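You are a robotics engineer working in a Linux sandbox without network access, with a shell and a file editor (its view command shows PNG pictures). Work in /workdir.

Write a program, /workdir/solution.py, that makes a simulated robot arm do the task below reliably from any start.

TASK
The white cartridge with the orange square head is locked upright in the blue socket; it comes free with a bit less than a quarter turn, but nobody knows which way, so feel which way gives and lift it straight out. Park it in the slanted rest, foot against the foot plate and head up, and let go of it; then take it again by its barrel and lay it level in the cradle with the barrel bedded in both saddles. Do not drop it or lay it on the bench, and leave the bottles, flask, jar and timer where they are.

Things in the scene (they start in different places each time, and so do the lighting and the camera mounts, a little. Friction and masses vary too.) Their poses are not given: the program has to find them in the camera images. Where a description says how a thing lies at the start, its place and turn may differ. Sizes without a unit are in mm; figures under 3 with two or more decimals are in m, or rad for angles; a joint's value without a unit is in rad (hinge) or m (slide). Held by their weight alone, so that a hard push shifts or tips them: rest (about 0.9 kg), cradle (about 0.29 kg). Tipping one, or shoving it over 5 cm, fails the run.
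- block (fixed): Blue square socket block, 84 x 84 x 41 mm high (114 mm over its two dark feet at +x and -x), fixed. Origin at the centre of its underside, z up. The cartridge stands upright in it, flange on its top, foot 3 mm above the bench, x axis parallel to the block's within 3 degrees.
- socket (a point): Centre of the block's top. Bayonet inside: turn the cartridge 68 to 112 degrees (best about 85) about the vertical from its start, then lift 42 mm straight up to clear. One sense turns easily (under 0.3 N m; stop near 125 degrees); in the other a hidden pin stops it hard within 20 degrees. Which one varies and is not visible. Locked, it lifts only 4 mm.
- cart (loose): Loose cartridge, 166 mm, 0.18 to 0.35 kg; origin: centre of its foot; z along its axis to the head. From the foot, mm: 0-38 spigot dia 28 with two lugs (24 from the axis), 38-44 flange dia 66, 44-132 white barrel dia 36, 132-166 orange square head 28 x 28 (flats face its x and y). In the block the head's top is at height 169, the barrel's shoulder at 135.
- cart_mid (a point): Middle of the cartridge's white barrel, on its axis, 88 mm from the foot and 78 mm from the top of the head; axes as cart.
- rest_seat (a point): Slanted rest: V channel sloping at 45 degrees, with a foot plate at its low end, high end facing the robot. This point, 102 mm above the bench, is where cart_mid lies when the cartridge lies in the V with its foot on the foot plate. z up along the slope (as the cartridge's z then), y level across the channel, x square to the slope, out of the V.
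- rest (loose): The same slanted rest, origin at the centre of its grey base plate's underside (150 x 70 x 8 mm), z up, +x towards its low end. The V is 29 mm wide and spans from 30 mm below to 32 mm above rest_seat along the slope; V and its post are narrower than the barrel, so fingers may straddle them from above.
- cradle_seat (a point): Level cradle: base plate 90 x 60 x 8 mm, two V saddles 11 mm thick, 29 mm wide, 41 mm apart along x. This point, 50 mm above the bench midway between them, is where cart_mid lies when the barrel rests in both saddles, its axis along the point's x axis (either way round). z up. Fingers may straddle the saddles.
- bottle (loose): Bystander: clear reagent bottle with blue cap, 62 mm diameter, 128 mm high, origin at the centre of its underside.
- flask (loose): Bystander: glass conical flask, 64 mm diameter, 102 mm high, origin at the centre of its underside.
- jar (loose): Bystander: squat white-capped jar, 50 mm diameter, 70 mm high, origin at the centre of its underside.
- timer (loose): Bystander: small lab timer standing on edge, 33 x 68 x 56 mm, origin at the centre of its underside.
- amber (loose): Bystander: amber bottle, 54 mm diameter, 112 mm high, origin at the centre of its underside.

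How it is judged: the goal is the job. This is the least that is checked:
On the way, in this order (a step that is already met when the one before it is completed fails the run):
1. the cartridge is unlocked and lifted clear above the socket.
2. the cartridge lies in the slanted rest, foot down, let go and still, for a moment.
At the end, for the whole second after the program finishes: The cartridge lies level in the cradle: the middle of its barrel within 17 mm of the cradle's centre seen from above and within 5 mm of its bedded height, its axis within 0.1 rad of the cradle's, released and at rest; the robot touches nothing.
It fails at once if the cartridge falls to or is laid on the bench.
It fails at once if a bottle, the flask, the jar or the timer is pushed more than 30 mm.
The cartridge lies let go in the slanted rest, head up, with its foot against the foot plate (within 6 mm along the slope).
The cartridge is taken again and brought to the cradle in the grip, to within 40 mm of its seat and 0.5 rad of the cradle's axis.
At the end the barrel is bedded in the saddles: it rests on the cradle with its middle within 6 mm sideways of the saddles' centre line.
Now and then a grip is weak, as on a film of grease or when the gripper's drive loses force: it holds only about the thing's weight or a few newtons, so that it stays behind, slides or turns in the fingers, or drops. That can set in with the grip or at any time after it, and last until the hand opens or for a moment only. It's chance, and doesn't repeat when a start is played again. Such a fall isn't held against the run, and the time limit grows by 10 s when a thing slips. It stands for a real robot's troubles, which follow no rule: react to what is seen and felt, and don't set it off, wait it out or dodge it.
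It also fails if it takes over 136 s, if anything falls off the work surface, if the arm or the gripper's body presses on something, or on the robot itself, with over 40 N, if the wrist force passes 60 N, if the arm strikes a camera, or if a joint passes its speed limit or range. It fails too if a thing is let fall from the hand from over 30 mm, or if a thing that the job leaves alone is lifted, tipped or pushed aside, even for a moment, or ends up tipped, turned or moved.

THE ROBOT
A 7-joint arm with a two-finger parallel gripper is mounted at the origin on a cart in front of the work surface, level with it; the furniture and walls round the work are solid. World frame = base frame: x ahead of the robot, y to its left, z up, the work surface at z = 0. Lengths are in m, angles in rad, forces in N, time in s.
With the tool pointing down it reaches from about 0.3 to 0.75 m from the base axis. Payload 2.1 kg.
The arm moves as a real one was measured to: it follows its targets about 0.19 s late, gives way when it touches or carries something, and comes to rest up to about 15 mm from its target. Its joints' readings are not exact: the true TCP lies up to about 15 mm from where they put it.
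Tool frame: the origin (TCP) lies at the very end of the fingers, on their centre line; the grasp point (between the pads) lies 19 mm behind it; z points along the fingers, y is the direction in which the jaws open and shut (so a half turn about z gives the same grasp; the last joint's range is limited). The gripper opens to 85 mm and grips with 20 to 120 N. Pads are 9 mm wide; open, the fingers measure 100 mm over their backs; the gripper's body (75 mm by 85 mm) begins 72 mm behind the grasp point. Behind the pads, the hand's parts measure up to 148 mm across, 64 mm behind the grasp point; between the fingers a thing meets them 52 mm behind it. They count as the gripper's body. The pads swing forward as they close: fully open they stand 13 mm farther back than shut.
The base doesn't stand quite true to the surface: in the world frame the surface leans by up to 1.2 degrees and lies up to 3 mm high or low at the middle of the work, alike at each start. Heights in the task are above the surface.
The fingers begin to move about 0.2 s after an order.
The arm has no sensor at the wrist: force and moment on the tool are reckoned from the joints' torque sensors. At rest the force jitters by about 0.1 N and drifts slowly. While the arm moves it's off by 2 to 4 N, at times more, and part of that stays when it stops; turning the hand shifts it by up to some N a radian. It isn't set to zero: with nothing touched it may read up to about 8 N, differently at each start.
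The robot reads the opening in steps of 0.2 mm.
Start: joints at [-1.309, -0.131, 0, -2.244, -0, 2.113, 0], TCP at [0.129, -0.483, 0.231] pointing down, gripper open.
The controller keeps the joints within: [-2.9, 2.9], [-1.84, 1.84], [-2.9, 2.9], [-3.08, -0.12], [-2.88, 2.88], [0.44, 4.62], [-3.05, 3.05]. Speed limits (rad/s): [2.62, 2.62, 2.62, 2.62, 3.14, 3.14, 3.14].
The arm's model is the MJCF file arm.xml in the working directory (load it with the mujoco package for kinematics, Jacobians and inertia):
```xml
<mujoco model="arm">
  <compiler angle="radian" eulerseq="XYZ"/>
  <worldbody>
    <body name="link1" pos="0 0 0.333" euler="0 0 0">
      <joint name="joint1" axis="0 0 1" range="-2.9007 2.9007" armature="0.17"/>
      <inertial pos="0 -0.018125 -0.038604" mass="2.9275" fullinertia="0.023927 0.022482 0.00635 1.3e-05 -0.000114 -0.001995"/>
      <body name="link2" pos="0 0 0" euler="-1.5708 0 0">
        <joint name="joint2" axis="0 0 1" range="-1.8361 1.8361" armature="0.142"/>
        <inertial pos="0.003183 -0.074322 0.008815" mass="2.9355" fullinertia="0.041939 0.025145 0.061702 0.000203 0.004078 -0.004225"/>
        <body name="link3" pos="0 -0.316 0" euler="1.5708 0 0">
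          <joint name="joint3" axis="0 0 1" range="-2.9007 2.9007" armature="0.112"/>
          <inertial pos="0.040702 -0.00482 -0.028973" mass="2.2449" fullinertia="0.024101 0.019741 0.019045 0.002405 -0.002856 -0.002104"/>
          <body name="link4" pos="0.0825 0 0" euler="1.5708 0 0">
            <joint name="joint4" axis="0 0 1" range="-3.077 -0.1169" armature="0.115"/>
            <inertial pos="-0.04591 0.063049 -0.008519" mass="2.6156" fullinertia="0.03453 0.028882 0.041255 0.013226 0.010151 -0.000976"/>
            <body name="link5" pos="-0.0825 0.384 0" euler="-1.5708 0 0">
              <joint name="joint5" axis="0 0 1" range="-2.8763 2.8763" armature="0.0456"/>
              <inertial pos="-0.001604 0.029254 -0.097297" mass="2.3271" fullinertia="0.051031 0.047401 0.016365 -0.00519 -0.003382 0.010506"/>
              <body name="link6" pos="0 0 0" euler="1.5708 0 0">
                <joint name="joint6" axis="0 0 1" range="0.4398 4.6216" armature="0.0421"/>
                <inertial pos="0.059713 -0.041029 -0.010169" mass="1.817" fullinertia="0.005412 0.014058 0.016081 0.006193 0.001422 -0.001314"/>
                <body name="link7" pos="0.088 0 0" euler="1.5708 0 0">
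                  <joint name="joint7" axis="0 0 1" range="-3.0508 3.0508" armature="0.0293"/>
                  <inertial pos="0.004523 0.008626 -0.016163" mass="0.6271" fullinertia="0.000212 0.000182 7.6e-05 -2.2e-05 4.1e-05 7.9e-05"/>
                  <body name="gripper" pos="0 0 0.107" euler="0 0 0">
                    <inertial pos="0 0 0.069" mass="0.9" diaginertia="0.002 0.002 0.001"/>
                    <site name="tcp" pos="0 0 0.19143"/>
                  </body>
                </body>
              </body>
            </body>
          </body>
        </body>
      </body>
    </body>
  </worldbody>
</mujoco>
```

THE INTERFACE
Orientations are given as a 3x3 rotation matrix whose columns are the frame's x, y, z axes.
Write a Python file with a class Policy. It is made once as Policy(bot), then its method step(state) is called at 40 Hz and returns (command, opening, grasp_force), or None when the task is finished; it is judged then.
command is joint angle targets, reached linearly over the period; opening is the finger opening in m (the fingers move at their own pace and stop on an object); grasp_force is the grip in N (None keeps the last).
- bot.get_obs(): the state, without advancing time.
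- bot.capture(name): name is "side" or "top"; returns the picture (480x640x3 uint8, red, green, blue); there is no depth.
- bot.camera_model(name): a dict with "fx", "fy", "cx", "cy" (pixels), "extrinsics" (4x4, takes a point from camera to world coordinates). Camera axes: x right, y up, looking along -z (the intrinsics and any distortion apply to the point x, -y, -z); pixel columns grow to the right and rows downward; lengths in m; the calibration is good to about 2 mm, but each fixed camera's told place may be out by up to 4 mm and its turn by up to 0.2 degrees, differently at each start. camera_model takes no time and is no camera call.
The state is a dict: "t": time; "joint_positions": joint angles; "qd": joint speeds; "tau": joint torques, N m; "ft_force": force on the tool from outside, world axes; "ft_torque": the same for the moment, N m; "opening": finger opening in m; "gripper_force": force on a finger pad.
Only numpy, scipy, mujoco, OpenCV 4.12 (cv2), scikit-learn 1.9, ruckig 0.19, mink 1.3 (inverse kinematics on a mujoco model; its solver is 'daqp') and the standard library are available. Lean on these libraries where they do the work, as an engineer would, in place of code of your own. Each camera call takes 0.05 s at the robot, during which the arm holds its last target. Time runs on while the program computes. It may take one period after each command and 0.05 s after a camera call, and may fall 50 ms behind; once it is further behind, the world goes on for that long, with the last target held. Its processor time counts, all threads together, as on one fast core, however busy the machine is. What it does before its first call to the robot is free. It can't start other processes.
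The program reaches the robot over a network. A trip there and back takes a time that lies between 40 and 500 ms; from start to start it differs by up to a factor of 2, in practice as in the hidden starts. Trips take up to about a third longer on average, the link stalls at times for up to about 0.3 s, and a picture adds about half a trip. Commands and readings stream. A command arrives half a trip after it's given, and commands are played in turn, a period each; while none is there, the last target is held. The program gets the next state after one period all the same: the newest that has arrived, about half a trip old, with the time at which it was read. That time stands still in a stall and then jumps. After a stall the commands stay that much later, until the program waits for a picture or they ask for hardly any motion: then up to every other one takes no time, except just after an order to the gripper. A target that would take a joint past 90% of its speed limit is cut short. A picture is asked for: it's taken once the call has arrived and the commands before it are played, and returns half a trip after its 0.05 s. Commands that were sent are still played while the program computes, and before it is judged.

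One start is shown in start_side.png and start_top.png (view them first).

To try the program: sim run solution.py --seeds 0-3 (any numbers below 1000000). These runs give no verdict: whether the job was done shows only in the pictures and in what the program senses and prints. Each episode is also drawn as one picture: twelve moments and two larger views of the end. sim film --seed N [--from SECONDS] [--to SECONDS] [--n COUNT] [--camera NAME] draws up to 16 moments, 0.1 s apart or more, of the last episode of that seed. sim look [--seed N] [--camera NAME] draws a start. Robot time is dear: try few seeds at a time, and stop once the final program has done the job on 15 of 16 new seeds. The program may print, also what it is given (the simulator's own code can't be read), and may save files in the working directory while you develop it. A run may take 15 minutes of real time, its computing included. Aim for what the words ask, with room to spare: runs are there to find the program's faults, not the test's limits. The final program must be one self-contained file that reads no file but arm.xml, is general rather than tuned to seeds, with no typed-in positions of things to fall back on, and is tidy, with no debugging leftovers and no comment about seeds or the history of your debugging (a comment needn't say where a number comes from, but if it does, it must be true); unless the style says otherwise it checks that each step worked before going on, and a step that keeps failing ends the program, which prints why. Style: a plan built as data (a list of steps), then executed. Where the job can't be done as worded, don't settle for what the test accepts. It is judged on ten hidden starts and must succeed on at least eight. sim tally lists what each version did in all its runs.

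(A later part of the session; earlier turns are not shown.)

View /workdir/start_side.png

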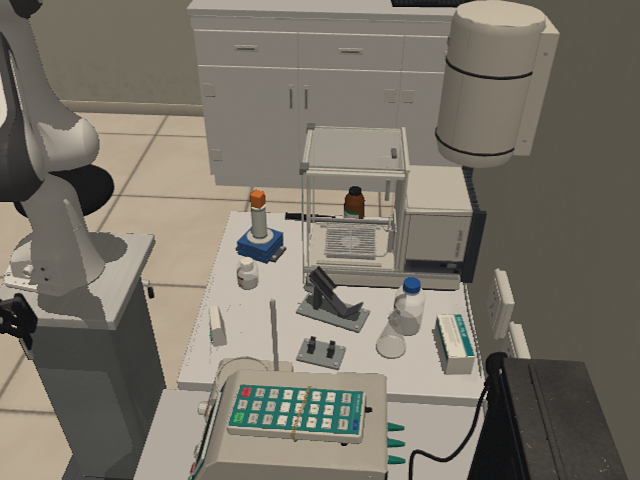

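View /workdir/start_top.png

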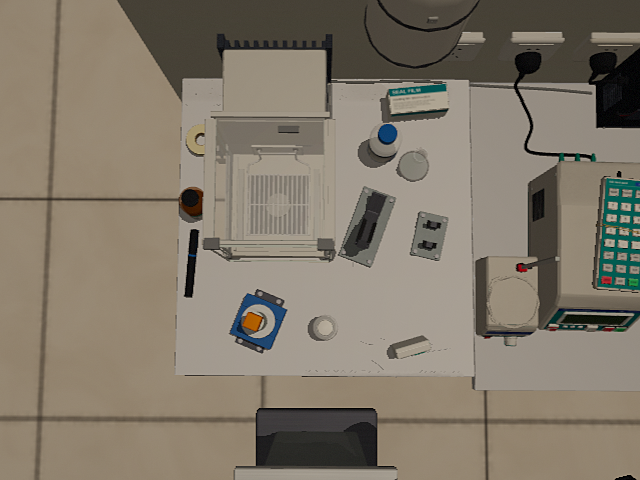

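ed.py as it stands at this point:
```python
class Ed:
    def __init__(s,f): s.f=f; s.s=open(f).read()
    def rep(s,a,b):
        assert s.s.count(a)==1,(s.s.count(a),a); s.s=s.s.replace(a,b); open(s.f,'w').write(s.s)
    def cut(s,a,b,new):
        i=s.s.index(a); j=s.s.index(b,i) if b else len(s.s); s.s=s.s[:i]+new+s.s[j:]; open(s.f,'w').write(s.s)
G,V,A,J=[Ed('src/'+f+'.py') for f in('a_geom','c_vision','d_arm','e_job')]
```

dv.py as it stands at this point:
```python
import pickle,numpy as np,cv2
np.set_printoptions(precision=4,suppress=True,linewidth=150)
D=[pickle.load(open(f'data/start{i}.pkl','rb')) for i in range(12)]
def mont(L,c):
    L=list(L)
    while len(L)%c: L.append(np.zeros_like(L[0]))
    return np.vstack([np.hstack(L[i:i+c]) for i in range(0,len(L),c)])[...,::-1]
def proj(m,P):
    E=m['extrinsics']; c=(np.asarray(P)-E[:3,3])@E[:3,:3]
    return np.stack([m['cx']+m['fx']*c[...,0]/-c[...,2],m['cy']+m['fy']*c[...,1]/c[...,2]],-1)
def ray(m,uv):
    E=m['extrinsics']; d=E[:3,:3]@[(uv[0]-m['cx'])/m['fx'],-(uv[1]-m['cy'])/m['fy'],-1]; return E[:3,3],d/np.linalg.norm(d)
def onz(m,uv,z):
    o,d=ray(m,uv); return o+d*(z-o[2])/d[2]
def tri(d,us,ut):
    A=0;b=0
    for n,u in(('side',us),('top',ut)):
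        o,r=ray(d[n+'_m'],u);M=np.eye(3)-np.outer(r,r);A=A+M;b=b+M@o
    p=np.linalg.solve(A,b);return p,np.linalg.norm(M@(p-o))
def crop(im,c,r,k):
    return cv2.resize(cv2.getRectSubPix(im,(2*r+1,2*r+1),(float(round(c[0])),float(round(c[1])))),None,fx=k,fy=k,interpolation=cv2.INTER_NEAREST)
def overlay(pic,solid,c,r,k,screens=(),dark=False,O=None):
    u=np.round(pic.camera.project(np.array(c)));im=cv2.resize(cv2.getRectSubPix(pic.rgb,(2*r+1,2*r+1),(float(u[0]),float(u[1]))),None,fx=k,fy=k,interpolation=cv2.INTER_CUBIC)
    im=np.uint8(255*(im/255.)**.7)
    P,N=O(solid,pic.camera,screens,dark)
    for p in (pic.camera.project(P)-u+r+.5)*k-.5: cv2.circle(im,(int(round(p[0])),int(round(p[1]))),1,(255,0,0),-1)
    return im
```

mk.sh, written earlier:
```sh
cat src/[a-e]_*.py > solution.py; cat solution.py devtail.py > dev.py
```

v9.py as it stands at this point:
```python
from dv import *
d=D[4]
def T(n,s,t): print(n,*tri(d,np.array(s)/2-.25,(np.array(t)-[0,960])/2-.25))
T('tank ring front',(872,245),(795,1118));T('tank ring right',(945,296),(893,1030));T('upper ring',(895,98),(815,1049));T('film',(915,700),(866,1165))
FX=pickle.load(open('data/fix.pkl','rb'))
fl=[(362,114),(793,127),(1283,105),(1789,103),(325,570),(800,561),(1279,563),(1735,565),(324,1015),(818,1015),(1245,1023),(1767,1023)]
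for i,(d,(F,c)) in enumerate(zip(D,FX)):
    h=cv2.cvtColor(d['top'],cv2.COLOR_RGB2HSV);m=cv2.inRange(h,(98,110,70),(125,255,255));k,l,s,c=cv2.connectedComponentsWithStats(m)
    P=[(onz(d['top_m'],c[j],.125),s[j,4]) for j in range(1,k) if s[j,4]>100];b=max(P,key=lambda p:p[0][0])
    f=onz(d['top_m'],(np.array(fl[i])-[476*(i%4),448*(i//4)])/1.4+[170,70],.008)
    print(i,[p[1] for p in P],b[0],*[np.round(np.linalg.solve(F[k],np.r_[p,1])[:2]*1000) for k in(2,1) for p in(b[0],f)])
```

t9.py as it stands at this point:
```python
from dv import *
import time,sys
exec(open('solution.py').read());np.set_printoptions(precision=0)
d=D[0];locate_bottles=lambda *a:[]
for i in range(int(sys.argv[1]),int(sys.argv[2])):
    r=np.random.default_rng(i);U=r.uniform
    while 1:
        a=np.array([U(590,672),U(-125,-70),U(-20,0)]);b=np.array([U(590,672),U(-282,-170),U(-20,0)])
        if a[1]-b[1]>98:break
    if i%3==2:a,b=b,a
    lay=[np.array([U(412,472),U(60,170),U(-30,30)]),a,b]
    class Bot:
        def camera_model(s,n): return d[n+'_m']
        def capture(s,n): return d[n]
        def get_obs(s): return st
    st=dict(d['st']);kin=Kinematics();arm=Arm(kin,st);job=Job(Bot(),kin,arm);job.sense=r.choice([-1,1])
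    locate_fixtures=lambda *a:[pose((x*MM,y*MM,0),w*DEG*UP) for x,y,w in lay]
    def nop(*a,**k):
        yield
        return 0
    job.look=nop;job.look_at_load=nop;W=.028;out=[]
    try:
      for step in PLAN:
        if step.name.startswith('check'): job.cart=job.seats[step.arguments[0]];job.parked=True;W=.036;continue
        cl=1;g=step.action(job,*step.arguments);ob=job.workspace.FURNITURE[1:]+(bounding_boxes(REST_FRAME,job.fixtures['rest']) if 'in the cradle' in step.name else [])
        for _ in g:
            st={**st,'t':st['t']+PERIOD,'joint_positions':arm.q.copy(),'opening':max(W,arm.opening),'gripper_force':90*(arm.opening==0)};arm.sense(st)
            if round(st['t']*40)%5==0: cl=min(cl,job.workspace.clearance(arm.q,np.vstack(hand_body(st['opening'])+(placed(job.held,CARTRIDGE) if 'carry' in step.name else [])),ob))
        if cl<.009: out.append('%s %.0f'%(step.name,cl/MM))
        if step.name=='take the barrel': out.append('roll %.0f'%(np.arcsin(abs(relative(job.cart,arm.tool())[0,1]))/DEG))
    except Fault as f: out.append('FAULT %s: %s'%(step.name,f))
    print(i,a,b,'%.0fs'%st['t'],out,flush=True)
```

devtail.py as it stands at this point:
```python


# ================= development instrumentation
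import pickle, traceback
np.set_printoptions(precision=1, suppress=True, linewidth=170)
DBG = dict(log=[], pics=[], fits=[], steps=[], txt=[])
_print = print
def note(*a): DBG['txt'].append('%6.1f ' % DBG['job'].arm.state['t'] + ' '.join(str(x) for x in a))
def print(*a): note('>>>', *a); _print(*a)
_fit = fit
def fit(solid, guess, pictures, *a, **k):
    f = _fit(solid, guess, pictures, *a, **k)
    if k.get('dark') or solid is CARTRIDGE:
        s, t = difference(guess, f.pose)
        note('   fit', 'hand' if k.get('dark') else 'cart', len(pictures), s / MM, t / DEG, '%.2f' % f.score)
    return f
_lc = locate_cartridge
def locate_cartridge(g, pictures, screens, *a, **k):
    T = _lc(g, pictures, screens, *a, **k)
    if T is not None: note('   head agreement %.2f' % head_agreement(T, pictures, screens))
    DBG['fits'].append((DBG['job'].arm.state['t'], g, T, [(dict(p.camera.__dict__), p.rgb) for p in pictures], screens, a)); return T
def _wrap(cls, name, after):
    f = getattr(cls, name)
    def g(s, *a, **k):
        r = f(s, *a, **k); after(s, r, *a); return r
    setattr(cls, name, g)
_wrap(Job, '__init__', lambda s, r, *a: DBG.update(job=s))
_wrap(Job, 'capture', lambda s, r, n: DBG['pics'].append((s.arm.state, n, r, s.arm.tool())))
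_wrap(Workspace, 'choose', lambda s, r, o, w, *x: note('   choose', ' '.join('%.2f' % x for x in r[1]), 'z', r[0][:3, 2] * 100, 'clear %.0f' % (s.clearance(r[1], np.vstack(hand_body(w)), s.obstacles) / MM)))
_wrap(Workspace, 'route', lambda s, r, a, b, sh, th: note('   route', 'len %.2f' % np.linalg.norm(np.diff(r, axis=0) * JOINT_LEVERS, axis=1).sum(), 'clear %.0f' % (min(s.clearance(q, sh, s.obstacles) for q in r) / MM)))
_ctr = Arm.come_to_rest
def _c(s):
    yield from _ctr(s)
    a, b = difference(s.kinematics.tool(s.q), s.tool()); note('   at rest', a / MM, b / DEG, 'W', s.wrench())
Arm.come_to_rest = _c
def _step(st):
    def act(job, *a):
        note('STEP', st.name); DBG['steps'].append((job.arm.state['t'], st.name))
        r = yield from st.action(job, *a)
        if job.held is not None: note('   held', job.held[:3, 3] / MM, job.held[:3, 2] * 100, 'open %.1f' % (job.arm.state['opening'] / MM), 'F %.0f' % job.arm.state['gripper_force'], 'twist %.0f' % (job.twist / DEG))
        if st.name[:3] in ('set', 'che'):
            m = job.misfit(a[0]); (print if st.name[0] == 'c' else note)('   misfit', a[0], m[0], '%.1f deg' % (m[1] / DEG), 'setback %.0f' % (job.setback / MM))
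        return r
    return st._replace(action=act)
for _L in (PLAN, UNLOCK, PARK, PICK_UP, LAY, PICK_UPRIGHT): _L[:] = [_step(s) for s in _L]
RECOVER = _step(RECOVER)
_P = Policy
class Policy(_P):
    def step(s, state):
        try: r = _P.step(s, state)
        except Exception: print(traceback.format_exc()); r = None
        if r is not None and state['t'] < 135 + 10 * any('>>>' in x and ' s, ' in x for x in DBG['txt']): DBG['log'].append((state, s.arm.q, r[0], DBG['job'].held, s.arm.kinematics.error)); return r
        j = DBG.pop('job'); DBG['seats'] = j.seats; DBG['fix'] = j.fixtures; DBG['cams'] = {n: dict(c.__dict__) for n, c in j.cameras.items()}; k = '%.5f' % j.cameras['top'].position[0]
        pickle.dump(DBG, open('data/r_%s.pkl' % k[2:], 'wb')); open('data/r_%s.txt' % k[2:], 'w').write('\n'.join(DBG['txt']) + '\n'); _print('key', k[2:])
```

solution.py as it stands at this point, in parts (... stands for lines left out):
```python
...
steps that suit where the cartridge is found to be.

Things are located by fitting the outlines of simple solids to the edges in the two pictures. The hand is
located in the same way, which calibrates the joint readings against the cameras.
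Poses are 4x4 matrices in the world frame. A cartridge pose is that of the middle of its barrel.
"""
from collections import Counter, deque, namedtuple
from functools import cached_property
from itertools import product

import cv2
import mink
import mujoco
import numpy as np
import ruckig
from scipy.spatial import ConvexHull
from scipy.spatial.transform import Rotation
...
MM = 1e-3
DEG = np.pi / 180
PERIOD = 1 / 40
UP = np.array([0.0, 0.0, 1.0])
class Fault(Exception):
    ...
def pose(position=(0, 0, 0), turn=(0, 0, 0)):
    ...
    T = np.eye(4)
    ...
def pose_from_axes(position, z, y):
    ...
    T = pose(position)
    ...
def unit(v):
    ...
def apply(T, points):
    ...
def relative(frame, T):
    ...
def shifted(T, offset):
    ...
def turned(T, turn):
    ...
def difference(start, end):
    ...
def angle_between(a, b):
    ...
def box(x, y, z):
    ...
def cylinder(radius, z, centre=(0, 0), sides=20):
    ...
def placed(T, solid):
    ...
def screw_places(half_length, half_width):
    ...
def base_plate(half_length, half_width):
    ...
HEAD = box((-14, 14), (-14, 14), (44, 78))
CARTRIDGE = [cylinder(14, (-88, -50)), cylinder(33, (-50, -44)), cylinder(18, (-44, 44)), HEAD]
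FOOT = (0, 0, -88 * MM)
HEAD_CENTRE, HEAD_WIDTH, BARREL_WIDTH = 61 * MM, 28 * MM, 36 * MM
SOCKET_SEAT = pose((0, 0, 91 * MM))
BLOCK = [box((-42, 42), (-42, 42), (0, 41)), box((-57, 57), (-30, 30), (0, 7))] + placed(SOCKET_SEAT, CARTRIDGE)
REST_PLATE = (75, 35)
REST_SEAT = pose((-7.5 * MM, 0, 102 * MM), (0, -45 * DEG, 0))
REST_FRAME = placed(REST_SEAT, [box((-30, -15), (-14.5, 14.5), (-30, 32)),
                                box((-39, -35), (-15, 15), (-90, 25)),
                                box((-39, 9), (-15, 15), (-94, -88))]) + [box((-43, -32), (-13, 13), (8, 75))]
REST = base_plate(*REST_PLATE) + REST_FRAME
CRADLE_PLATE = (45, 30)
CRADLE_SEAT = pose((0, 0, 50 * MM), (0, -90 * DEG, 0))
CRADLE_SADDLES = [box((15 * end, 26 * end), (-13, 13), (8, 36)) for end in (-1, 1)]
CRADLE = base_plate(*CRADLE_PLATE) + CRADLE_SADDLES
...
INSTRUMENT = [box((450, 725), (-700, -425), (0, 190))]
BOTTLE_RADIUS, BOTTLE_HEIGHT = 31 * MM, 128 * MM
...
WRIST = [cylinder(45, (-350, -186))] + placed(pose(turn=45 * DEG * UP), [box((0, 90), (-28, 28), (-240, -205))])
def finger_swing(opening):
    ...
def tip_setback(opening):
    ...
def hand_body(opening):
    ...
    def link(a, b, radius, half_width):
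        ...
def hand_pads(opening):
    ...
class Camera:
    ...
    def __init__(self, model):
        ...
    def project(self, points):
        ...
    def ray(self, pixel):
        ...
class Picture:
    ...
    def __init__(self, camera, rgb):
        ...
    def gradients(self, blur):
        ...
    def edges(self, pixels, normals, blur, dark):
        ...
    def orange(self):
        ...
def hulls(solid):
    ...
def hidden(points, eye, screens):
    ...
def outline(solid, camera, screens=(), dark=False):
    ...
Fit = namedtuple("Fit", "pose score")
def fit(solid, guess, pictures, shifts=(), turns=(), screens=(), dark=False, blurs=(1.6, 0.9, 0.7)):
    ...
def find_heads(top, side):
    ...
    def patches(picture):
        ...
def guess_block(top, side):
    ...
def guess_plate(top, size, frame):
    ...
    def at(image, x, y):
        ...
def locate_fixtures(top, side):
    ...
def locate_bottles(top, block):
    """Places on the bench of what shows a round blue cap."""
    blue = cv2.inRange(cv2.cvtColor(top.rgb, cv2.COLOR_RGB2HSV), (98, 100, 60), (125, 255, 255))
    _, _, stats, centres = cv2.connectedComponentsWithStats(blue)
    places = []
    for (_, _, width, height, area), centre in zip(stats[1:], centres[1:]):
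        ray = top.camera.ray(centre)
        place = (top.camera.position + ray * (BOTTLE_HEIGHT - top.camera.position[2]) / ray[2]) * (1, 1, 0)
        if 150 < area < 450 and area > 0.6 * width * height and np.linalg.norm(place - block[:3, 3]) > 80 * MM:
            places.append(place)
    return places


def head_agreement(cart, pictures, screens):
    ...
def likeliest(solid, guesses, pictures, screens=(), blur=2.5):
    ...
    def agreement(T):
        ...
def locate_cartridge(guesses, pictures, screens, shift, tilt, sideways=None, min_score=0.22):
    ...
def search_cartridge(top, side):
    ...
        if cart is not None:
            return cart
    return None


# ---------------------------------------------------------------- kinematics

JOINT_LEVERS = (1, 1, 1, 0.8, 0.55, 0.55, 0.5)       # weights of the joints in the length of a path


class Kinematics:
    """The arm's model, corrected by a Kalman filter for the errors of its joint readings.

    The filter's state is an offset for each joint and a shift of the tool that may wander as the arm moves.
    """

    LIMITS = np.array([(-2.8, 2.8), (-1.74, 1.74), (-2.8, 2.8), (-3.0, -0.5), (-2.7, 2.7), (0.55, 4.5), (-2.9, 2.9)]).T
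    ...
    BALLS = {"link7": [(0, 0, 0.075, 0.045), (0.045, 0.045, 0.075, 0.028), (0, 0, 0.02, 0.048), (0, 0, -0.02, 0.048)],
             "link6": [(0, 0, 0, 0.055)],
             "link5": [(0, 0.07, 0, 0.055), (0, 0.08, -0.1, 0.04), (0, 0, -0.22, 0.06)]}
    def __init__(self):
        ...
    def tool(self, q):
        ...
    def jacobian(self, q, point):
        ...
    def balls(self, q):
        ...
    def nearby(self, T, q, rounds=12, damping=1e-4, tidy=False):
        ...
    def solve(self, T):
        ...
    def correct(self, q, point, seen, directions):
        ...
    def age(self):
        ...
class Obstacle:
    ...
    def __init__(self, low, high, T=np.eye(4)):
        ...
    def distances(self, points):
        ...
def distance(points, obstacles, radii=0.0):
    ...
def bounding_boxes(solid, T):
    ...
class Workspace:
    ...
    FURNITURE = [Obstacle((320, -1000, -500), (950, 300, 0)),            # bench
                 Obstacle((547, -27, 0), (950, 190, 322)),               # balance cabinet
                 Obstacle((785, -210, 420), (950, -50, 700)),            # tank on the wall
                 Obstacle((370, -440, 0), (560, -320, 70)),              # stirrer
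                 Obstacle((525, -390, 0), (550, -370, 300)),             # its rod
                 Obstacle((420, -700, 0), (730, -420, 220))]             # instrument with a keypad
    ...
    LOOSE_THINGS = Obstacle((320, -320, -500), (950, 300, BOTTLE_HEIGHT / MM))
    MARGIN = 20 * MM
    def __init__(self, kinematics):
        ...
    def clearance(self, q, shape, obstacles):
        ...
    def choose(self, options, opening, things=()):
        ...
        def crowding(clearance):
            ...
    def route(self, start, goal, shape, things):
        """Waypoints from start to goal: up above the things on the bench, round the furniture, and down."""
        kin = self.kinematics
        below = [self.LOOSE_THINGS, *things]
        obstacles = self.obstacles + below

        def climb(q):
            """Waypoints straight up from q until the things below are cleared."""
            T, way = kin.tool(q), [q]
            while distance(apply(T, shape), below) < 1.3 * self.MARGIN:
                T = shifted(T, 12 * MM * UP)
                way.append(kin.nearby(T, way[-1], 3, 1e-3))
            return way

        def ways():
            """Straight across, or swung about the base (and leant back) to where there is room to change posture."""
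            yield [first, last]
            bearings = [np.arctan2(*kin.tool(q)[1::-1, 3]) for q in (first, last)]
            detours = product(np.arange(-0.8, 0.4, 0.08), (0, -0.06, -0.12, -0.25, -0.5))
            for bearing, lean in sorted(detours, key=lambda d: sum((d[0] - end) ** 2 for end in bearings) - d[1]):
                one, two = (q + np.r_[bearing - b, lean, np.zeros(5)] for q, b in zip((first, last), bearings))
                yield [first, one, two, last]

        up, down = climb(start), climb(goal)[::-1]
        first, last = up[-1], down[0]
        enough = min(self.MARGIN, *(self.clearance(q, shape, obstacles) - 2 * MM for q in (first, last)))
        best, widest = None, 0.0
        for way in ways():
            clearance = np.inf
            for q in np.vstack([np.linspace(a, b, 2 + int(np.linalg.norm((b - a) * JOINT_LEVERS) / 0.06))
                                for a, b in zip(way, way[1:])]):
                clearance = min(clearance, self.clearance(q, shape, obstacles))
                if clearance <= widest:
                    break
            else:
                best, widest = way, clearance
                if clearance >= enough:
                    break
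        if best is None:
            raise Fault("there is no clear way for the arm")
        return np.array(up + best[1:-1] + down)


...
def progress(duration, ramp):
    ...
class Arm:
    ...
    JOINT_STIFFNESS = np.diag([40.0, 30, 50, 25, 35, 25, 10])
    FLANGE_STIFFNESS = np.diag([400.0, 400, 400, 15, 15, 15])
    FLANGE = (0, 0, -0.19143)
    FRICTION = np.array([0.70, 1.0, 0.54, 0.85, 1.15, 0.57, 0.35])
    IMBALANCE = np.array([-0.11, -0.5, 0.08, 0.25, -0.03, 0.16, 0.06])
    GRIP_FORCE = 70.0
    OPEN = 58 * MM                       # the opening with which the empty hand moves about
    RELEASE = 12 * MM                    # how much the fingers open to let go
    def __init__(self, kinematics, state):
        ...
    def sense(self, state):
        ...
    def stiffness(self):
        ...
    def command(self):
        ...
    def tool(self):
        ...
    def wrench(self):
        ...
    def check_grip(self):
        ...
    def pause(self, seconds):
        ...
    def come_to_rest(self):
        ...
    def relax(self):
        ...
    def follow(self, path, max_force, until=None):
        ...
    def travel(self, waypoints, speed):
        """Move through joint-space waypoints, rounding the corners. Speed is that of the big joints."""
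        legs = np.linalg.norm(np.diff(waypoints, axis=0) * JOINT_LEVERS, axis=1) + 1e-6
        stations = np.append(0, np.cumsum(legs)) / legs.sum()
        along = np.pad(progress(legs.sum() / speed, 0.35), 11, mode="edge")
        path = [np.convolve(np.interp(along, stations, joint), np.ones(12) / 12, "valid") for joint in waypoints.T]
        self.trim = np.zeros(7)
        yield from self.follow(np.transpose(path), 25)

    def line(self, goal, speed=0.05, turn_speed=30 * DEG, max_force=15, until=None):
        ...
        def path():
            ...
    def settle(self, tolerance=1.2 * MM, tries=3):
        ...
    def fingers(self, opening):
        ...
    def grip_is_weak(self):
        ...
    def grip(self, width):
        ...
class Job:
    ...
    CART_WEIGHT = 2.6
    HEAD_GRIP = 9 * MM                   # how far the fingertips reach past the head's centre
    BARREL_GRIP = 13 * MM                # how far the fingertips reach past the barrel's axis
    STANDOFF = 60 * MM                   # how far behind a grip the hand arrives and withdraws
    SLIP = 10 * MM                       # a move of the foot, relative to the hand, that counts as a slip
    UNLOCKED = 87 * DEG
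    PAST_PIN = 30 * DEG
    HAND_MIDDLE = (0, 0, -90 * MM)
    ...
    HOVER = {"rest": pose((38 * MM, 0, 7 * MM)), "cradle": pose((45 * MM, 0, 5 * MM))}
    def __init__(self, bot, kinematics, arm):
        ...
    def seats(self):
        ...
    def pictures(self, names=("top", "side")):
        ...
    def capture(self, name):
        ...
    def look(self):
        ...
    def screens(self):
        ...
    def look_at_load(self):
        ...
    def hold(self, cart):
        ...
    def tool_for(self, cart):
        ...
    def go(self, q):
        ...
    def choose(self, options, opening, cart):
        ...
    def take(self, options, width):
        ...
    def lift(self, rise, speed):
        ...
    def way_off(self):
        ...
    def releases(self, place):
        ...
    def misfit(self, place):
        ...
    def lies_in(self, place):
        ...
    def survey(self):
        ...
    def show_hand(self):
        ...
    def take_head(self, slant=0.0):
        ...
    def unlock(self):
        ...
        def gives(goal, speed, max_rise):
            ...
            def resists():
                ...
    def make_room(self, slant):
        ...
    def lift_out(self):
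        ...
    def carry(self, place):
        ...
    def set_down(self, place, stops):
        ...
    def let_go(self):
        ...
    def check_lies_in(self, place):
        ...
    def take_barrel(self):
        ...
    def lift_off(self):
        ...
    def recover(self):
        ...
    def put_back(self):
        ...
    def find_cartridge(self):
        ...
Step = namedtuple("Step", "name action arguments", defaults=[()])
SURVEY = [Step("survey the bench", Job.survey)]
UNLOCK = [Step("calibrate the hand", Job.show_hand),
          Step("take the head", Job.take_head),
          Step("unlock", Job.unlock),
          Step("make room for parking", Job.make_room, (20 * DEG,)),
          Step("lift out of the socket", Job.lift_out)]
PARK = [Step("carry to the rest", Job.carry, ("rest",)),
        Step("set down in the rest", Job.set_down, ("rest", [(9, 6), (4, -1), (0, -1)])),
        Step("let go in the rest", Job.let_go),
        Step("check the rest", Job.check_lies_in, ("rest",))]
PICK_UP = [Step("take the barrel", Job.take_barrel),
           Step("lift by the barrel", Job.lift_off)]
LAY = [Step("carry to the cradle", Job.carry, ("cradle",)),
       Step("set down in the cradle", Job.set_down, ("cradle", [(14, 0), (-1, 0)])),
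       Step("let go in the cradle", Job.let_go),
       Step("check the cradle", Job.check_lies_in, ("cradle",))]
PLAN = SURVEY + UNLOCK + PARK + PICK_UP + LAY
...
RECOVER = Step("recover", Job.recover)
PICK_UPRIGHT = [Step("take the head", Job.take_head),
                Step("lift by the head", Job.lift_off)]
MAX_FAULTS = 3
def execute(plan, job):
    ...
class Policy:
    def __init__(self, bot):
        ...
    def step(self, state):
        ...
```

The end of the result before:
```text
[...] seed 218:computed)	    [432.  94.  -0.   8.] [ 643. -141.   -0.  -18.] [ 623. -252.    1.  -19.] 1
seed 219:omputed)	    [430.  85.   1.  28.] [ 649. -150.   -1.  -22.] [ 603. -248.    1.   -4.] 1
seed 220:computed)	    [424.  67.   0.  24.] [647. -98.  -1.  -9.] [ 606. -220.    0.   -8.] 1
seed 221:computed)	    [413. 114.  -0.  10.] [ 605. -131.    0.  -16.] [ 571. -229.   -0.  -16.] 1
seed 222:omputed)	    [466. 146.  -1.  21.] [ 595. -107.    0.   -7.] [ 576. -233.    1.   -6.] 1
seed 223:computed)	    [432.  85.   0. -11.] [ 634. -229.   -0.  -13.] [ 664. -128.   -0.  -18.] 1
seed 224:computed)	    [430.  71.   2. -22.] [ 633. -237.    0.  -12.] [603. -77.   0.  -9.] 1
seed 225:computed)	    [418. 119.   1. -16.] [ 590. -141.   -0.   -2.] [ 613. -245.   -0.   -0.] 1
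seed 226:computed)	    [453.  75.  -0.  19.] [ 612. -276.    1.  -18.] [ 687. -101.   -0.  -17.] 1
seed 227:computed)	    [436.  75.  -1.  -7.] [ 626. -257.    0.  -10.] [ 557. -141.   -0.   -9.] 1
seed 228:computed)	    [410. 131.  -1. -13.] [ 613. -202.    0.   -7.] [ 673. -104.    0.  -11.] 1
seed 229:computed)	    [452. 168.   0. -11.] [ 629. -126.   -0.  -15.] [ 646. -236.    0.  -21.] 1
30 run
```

```bash
cd /workdir; export OMP_NUM_THREADS=1; python - <<'E'
s=open('t9.py').read()
s=s.replace("d=D[0];","""_r=Workspace.route
def rr(w,a,b,sh,th):
    try:return _r(w,a,b,sh,th)
    except Fault:
        k=w.kinematics;T=k.tool(b);q=b
        for n in range(11):
            B=k.balls(q);print(q*100,round(distance(apply(k.tool(q),sh),w.obstacles)/MM),np.array([distance(x[None,:3],w.obstacles,x[3]) for x in B])/MM);T=shifted(T,.012*UP);q=k.nearby(T,q,3,1e-3)
        raise
if len(sys.argv)>3:Workspace.route=rr
d=D[0];""")
open('t9.py','w').write(s)
E
python t9.py 7 8 v; python t9.py 28 29 v
```

```text
[-163.   65.  124. -249.  -72.  328. -153.] 19 [ 91.  70. 128. 162. 179. 163. 252. 318.]
[-167.   65.  129. -249.  -72.  324. -152.] 19 [ 91.  75. 131. 165. 179. 163. 257. 326.]
[-172.   66.  135. -249.  -72.  321. -152.] 19 [ 93.  82. 134. 170. 179. 165. 263. 333.]
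[-176.   66.  140. -249.  -72.  318. -151.] 19 [ 95.  89. 138. 175. 180. 167. 268. 340.]
[-180.   67.  146. -249.  -71.  314. -150.] 19 [ 98.  97. 143. 180. 182. 169. 274. 347.]
[-184.   68.  151. -248.  -71.  311. -150.] 19 [103. 106. 149. 186. 184. 172. 280. 354.]
[-187.   69.  155. -248.  -70.  307. -150.] 19 [108. 115. 155. 192. 186. 175. 286. 361.]
[-190.   70.  160. -247.  -70.  304. -149.] 19 [114. 125. 161. 199. 190. 179. 292. 368.]
[-193.   72.  164. -247.  -69.  301. -149.] 19 [120. 135. 168. 206. 193. 184. 297. 374.]
[-196.   73.  168. -246.  -68.  297. -148.] 19 [127. 145. 176. 214. 197. 189. 303. 380.]
[-198.   74.  172. -245.  -68.  294. -148.] 19 [135. 155. 183. 222. 202. 194. 309. 387.]
7 [641. -76.  -4.] [ 608. -248.   -3.] 21s ['FAULT carry to the rest: there is no clear way for the arm']
[-155.   65.  120. -244.  -65.  327. -158.] 20 [ 81.  60. 116. 149. 162. 142. 234. 308.]
[-160.   65.  126. -244.  -65.  324. -157.] 20 [ 81.  66. 119. 153. 162. 143. 239. 316.]
[-164.   65.  131. -244.  -65.  321. -156.] 20 [ 83.  73. 123. 158. 163. 145. 245. 323.]
[-168.   66.  136. -244.  -65.  317. -155.] 20 [ 85.  81. 127. 163. 164. 147. 251. 330.]
[-172.   66.  141. -244.  -64.  314. -155.] 20 [ 89.  90. 132. 169. 165. 150. 256. 337.]
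[-176.   67.  146. -243.  -64.  311. -154.] 20 [ 93.  99. 138. 175. 168. 153. 262. 344.]
[-179.   67.  150. -243.  -63.  308. -154.] 20 [ 99. 109. 144. 182. 170. 157. 268. 351.]
[-182.   68.  155. -242.  -63.  305. -153.] 20 [105. 119. 151. 189. 174. 162. 274. 358.]
[-185.   69.  159. -242.  -62.  302. -153.] 20 [112. 129. 159. 196. 178. 167. 281. 365.]
[-188.   69.  163. -241.  -62.  299. -152.] 20 [119. 140. 166. 204. 182. 172. 287. 371.]
[-190.   70.  167. -240.  -61.  296. -152.] 20 [127. 150. 174. 212. 187. 178. 293. 378.]
28 [660. -76.  -5.] [ 593. -276.  -13.] 22s ['FAULT carry to the rest: there is no clear way for the arm']
```

```bash
cd /workdir; export OMP_NUM_THREADS=1; python - <<'E'
from ed import *
A.cut("        def ways():","        up, down =",'''        def bearing(q):
            return np.arctan2(*kin.tool(q)[1::-1, 3])

        def change_of_posture(bearings, lean):
            """From the first posture to the last, leant back, and swung about the base to the tool's bearings."""
            way = np.linspace(first, last, 8) + lean * np.eye(7)[1]
            way[:, 0] += bearings - np.array([bearing(q) for q in way])
            return [first, *way, last]

        def ways():
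            """Straight across, then ever longer detours to where there is room to change posture."""
            ends = np.array([bearing(first), bearing(last)])
            for lean in (0, -0.06, -0.12):
                yield change_of_posture(np.linspace(*ends, 8), lean)
            detours = product(np.arange(-0.8, 0.4, 0.08), (0, -0.06, -0.12, -0.25, -0.5))
            for detour in sorted(detours, key=lambda d: np.sum((d[0] - ends) ** 2) - d[1]):
                yield change_of_posture(*detour)

''')
A.cut("            for q in np.vstack([np.linspace(a, b, 2","                clearance = min(",'''            for q in np.vstack([np.linspace(a, b, 1 + int(np.linalg.norm((b - a) * JOINT_LEVERS) / 0.06), False)
                                for a, b in zip(way, way[1:])]):
''')
V.rep("if 150 < area < 450 and area > 0.6 * width * height and np","if 150 < area < 450 and area > 0.6 * max(width, height) ** 2 and np")
V.rep("        if 150 < area < 450 and area > 0.6 * max(width, height) ** 2 and np","        like_a_cap = 150 < area < 450 and area > 0.55 * max(width, height) ** 2\n        if like_a_cap and np")
E
sh mk.sh; sed -i 's/U(590,672),U(-125,-70),U(-20,0)\]);b=np.array(\[U(590,672)/U(552,682),U(-125,-70),U(-22,0)]);b=np.array([U(552,672)/' t9.py; for k in 0 1 2 3; do python t9.py $((k*24)) $((k*24+24)) > o9$k & done; wait; cat o9? | grep -E "rest|cradle|FAULT|head|room|barrel|socket|Err|unlock|calib"; cat o9? | wc -l; cat o9? | grep -oP '\d+s' | sort -n | sed -n '1p;48p;$p'; python - <<'E'
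from dv import *
exec(open('solution.py').read());FX=pickle.load(open('data/fix.pkl','rb'))
print([len(locate_bottles(Picture(Camera(d['top_m']),d['top']),F[0][0])) for d,F in zip(D,FX)])
E
```

```text
9 [664. -74. -21.] [ 604. -228.  -19.] 21s ['FAULT carry to the rest: there is no clear way for the arm']
13 [664. -78.  -4.] [ 583. -273.   -1.] 21s ['FAULT carry to the rest: there is no clear way for the arm']
25 [ 573. -125.  -17.] [ 596. -282.  -16.] 45s ['roll 0', 'let go in the cradle 9']
28 [663. -76.  -5.] [ 556. -276.  -13.] 22s ['FAULT carry to the rest: there is no clear way for the arm']
37 [644. -89. -20.] [ 636. -246.  -11.] 50s ['make room for parking 9', 'roll 20']
41 [ 651. -187.  -13.] [676. -83. -19.] 43s ['roll 0', 'carry to the cradle 8']
59 [ 597. -261.  -17.] [628. -80. -19.] 44s ['roll 0', 'carry to the cradle 4']
61 [601. -83.  -7.] [ 637. -233.   -0.] 46s ['unlock 9', 'lift out of the socket 9', 'roll 25']
75 [672. -73.  -3.] [ 554. -236.   -4.] 21s ['FAULT carry to the rest: there is no clear way for the arm']
80 [ 571. -188.  -14.] [635. -82.  -6.] 45s ['roll 0', 'carry to the cradle 1', 'set down in the cradle 1', 'let go in the cradle 1']
84 [647. -75.  -6.] [ 658. -257.   -5.] 21s ['FAULT carry to the rest: there is no clear way for the arm']
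93 [680. -95. -12.] [ 604. -208.  -19.] 49s ['make room for parking 8', 'roll 15']
95 [ 598. -236.  -10.] [622. -75. -17.] 44s ['roll 0', 'carry to the cradle 4']
96
21s
45s
52s
[1, 1, 1, 1, 1, 1, 1, 1, 1, 1, 1, 1]
```

```bash
cd /workdir; export OMP_NUM_THREADS=1; python - <<'E'
s=open('t9.py').read()
a=s.index("        k=w.kinematics;T=");b=s.index("        raise\n")
s=s[:a]+'''        k=w.kinematics;c=w.clearance;n=[0]
        def cc(q,s,ob):
            v=c(q,s,ob)
            if v<=0:
                n[0]+=1
                if n[0]%4==1: print(q*100,k.tool(q)[:3,3]/MM,k.tool(q)[:3,2]*100,[(j,'tool' if distance(apply(k.tool(q),s),[o])<=0 else 'arm') for j,o in enumerate(ob) if c(q,s,[o])<=0])
            return v
        print(a*100,b*100);w.clearance=cc;_r(w,a,b,sh,th)
'''+s[b:]
open('t9.py','w').write(s)
E
python t9.py 28 29 v; python t9.py 9 10 v | head -12
```

```text
[  32.  -33.    6. -262.  -22.  260.   57.] [-153.   65.  119. -243.  -68.  327. -154.]
[  20.  -35.   17. -248.  -21.  241.   35.] [485. 149. 264.] [ 33.  -8. -94.] [(7, 'tool')]
[   6.  -35.   17. -248.  -21.  241.   35.] [502.  79. 264.] [ 32. -13. -94.] [(7, 'tool')]
[  -2.  -34.   26. -248.  -24.  245.   23.] [513.  83. 267.] [ 36. -15. -92.] [(7, 'tool')]
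[   6.  -34.   26. -248.  -24.  245.   23.] [505. 124. 267.] [ 37. -13. -92.] [(7, 'tool')]
[  14.  -34.   26. -248.  -24.  245.   23.] [493. 163. 267.] [ 38. -10. -92.] [(7, 'tool')]
[  30.  -35.   17. -248.  -21.  241.   35.] [468. 196. 264.] [ 34.  -5. -94.] [(7, 'tool')]
[  22.  -34.   26. -248.  -24.  245.   23.] [479. 202. 267.] [ 38.  -6. -92.] [(7, 'tool')]
[ -46.  -31.   39. -247.  -28.  251.    6.] [526. -87. 259.] [ 31. -30. -90.] [(7, 'tool')]
[ -42.  -34.   26. -248.  -24.  245.   23.] [ 505. -124.  267.] [ 27. -28. -92.] [(7, 'tool')]
[ -42.  -35.   17. -248.  -21.  241.   35.] [ 482. -161.  264.] [ 22. -26. -94.] [(7, 'tool')]
[ -62.  -31.   39. -247.  -28.  251.    6.] [ 506. -169.  259.] [ 26. -34. -90.] [(7, 'tool')]
[ -39.  -62.   48. -247.  -31.  255.   -6.] [542.  -0. 422.] [ 62. -37. -70.] [(1, 'tool')]
[  -1.  -67.   42. -247.  -29.  252.    2.] [504. 167. 444.] [ 71. -13. -69.] [(1, 'tool')]
[-111.  -23.  101. -244.  -47.  278.  -76.] [588. -97. 236.] [ 43. -38. -82.] [(7, 'tool')]
[ -66.  -34.   26. -248.  -24.  245.   23.] [ 461. -240.  267.] [ 19. -34. -92.] [(7, 'tool')]
[ -66.  -35.   17. -248.  -21.  241.   35.] [ 429. -271.  264.] [ 16. -30. -94.] [(7, 'tool')]
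[ -86.  -31.   39. -247.  -28.  251.    6.] [ 451. -285.  259.] [ 17. -39. -90.] [(7, 'tool')]
[-122.  -37.   83. -245.  -41.  270.  -51.] [ 518. -272.  295.] [ 30. -57. -77.] [(4, 'tool')]
[-133.  -35.   86. -245.  -42.  271.  -55.] [ 497. -313.  284.] [ 25. -58. -78.] [(5, 'tool')]
[-124.  -28.   61. -246.  -35.  260.  -22.] [ 418. -369.  254.] [ 11. -48. -87.] [(5, 'tool')]
[-143.  -39.   79. -245.  -40.  268.  -47.] [ 437. -385.  306.] [ 15. -63. -76.] [(5, 'tool')]
28 [663. -76.  -5.] [ 556. -276.  -13.] 22s ['FAULT carry to the rest: there is no clear way for the arm']
[  36.  -53.   -4. -279.   11.  260.  -32.] [ -82.   25.   48. -236. -111.  341.  -82.]
[  17.  -50.   17. -261.   -6.  242.  -37.] [446. 135. 263.] [ 32.  -2. -95.] [(7, 'tool')]
[  -4.  -50.   16. -261.   -5.  241.  -37.] [464.  35. 264.] [ 30.  -8. -95.] [(7, 'tool')]
[ -17.  -44.   34. -258.  -18.  248.  -44.] [488.  36. 257.] [ 34. -20. -92.] [(7, 'tool')]
[ -25.  -44.   34. -258.  -18.  248.  -44.] [489.  -3. 257.] [ 33. -22. -92.] [(7, 'tool')]
[ -12.  -40.   47. -256.  -28.  253.  -50.] [495. 120. 256.] [ 42. -20. -88.] [(1, 'tool')]
[ -28.  -50.   16. -261.   -5.  241.  -37.] [459. -76. 264.] [ 28. -15. -95.] [(7, 'tool')]
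[ -41.  -44.   34. -258.  -18.  248.  -44.] [483. -81. 257.] [ 29. -27. -92.] [(7, 'tool')]
[ -36.  -50.   16. -261.   -5.  241.  -37.] [ 451. -112.  264.] [ 26. -17. -95.] [(7, 'tool')]
[  -0.  -56.   44. -256.  -25.  251.  -48.] [484. 160. 326.] [ 55. -15. -82.] [(1, 'tool')]
[   1.  -51.   51. -255.  -30.  254.  -51.] [479. 200. 311.] [ 56. -14. -82.] [(1, 'tool')]
[ -26.  -74.   54. -255.  -33.  255.  -52.] [511.  81. 422.] [ 68. -33. -65.] [(1, 'tool')]
```

```bash
cd /workdir; export OMP_NUM_THREADS=1; python - <<'E'
from ed import *
A.cut("        def bearing(q):","        up, down =",'''        def polar(q):
            """The tool's bearing, reach and height."""
            x, y, z = kin.tool(q)[:3, 3]
            return np.array([np.arctan2(y, x), np.hypot(x, y), z])

        @cache
        def postures(pull, rise):
            """From the first posture to the last at bearing zero, the tool kept to a line pulled in and raised (mm)."""
            way = np.linspace(first, last, 8)
            for q, (_, reach, height) in zip(way, np.linspace(polar(first), polar(last), 8)):
                q[0] -= polar(q)[0]
                T = kin.tool(q)
                T[:3, 3] = reach - pull * MM, 0, height + rise * MM
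                q[:] = kin.nearby(T, q, 3, 5e-3)
            return way

        def ways():
            """Straight across, then ever longer detours to where there is room to change posture."""
            ends = np.array([polar(first)[0], polar(last)[0]])
            detours = product([np.linspace(*ends, 8), *np.arange(-0.8, 0.4, 0.08)],
                              [(0, 0), (0, 25), (40, 25), (80, 50), (60, 180)])
            return sorted(([first, *(postures(*offset) + np.outer(bearings, np.eye(7)[0])), last]
                           for bearings, offset in detours), key=lambda way: leg_lengths(way).sum())

''')
A.cut("            for q in np.vstack([np.linspace(a, b, 1","                clearance = min(",'''            for q in np.vstack([np.linspace(a, b, 1 + int(length / 0.06), endpoint=False)
                                for a, b, length in zip(way, way[1:], leg_lengths(way))]):
''')
A.cut("JOINT_LEVERS = ","class Kinematics",'''def leg_lengths(waypoints):
    """Lengths of the legs of a joint-space path, the big joints counting most."""
    return np.linalg.norm(np.diff(waypoints, axis=0) * (1, 1, 1, 0.8, 0.55, 0.55, 0.5), axis=1)


''')
A.rep("np.linalg.norm(np.diff(waypoints, axis=0) * JOINT_LEVERS, axis=1) + 1e-6","leg_lengths(waypoints) + 1e-6")
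G.rep("import cached_property","import cache, cached_property")
Ed('devtail.py').rep("np.linalg.norm(np.diff(r, axis=0) * JOINT_LEVERS, axis=1).sum()","leg_lengths(r).sum()")
t=Ed('t9.py');t.rep("W=.028;out=[]","W=.028;out=[];CPU[0]=0");t.rep("if len(sys.argv)>3:Workspace.route=rr","""CPU=[0]
def tr(*a):
    t=time.process_time();r=_r(*a);CPU[0]+=time.process_time()-t;return r
Workspace.route=rr if len(sys.argv)>3 else tr""");t.rep("'%.0fs'%st['t'],","'%.0fs'%st['t'],'cpu%.1f'%CPU[0],")
E
sh mk.sh; for k in 0 1 2 3; do python t9.py $((k*24)) $((k*24+24)) > o9$k & done; wait; cat o9? | grep -E "rest|cradle|FAULT|head|room|barrel|socket|Err|unlock|calib"; cat o9? | wc -l; cat o9? | grep -oP '\d+s' | sort -n | sed -n '1p;48p;$p';cat o9? | grep -oP 'cpu\K\S+' | sort -n | sed -n '1p;48p;$p'
```

```text
4 [675. -97.  -1.] [ 562. -214.  -12.] 16s cpu0.1 ['FAULT carry to the rest: there is no clear way for the arm']
9 [664. -74. -21.] [ 604. -228.  -19.] 54s cpu3.6 ['carry to the rest 2', 'roll 30']
14 [ 655. -210.   -9.] [ 660. -105.   -7.] 16s cpu0.1 ['FAULT carry to the rest: there is no clear way for the arm']
25 [ 573. -125.  -17.] [ 596. -282.  -16.] 45s cpu0.5 ['roll 0', 'let go in the cradle 9']
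28 [663. -76.  -5.] [ 556. -276.  -13.] 57s cpu2.9 ['carry to the rest 8', 'roll 30']
37 [644. -89. -20.] [ 636. -246.  -11.] 50s cpu0.3 ['make room for parking 9', 'roll 20']
41 [ 651. -187.  -13.] [676. -83. -19.] 43s cpu0.4 ['roll 0', 'carry to the cradle 8']
50 [ 669. -255.   -7.] [654. -79. -10.] 16s cpu0.1 ['FAULT carry to the rest: there is no clear way for the arm']
59 [ 597. -261.  -17.] [628. -80. -19.] 45s cpu0.3 ['roll 0', 'carry to the cradle 4']
61 [601. -83.  -7.] [ 637. -233.   -0.] 45s cpu0.7 ['unlock 9', 'lift out of the socket 9', 'roll 25']
79 [ 672. -121.   -2.] [ 556. -272.  -17.] 16s cpu0.1 ['FAULT carry to the rest: there is no clear way for the arm']
80 [ 571. -188.  -14.] [635. -82.  -6.] 45s cpu0.4 ['roll 0', 'carry to the cradle 1', 'set down in the cradle 2', 'let go in the cradle 1']
84 [647. -75.  -6.] [ 658. -257.   -5.] 21s cpu0.2 ['FAULT carry to the rest: there is no clear way for the arm']
93 [680. -95. -12.] [ 604. -208.  -19.] 49s cpu0.5 ['make room for parking 8', 'roll 15']
95 [ 598. -236.  -10.] [622. -75. -17.] 46s cpu0.4 ['roll 0', 'carry to the cradle 4']
96
16s
45s
58s
0.1
0.5
3.6
```

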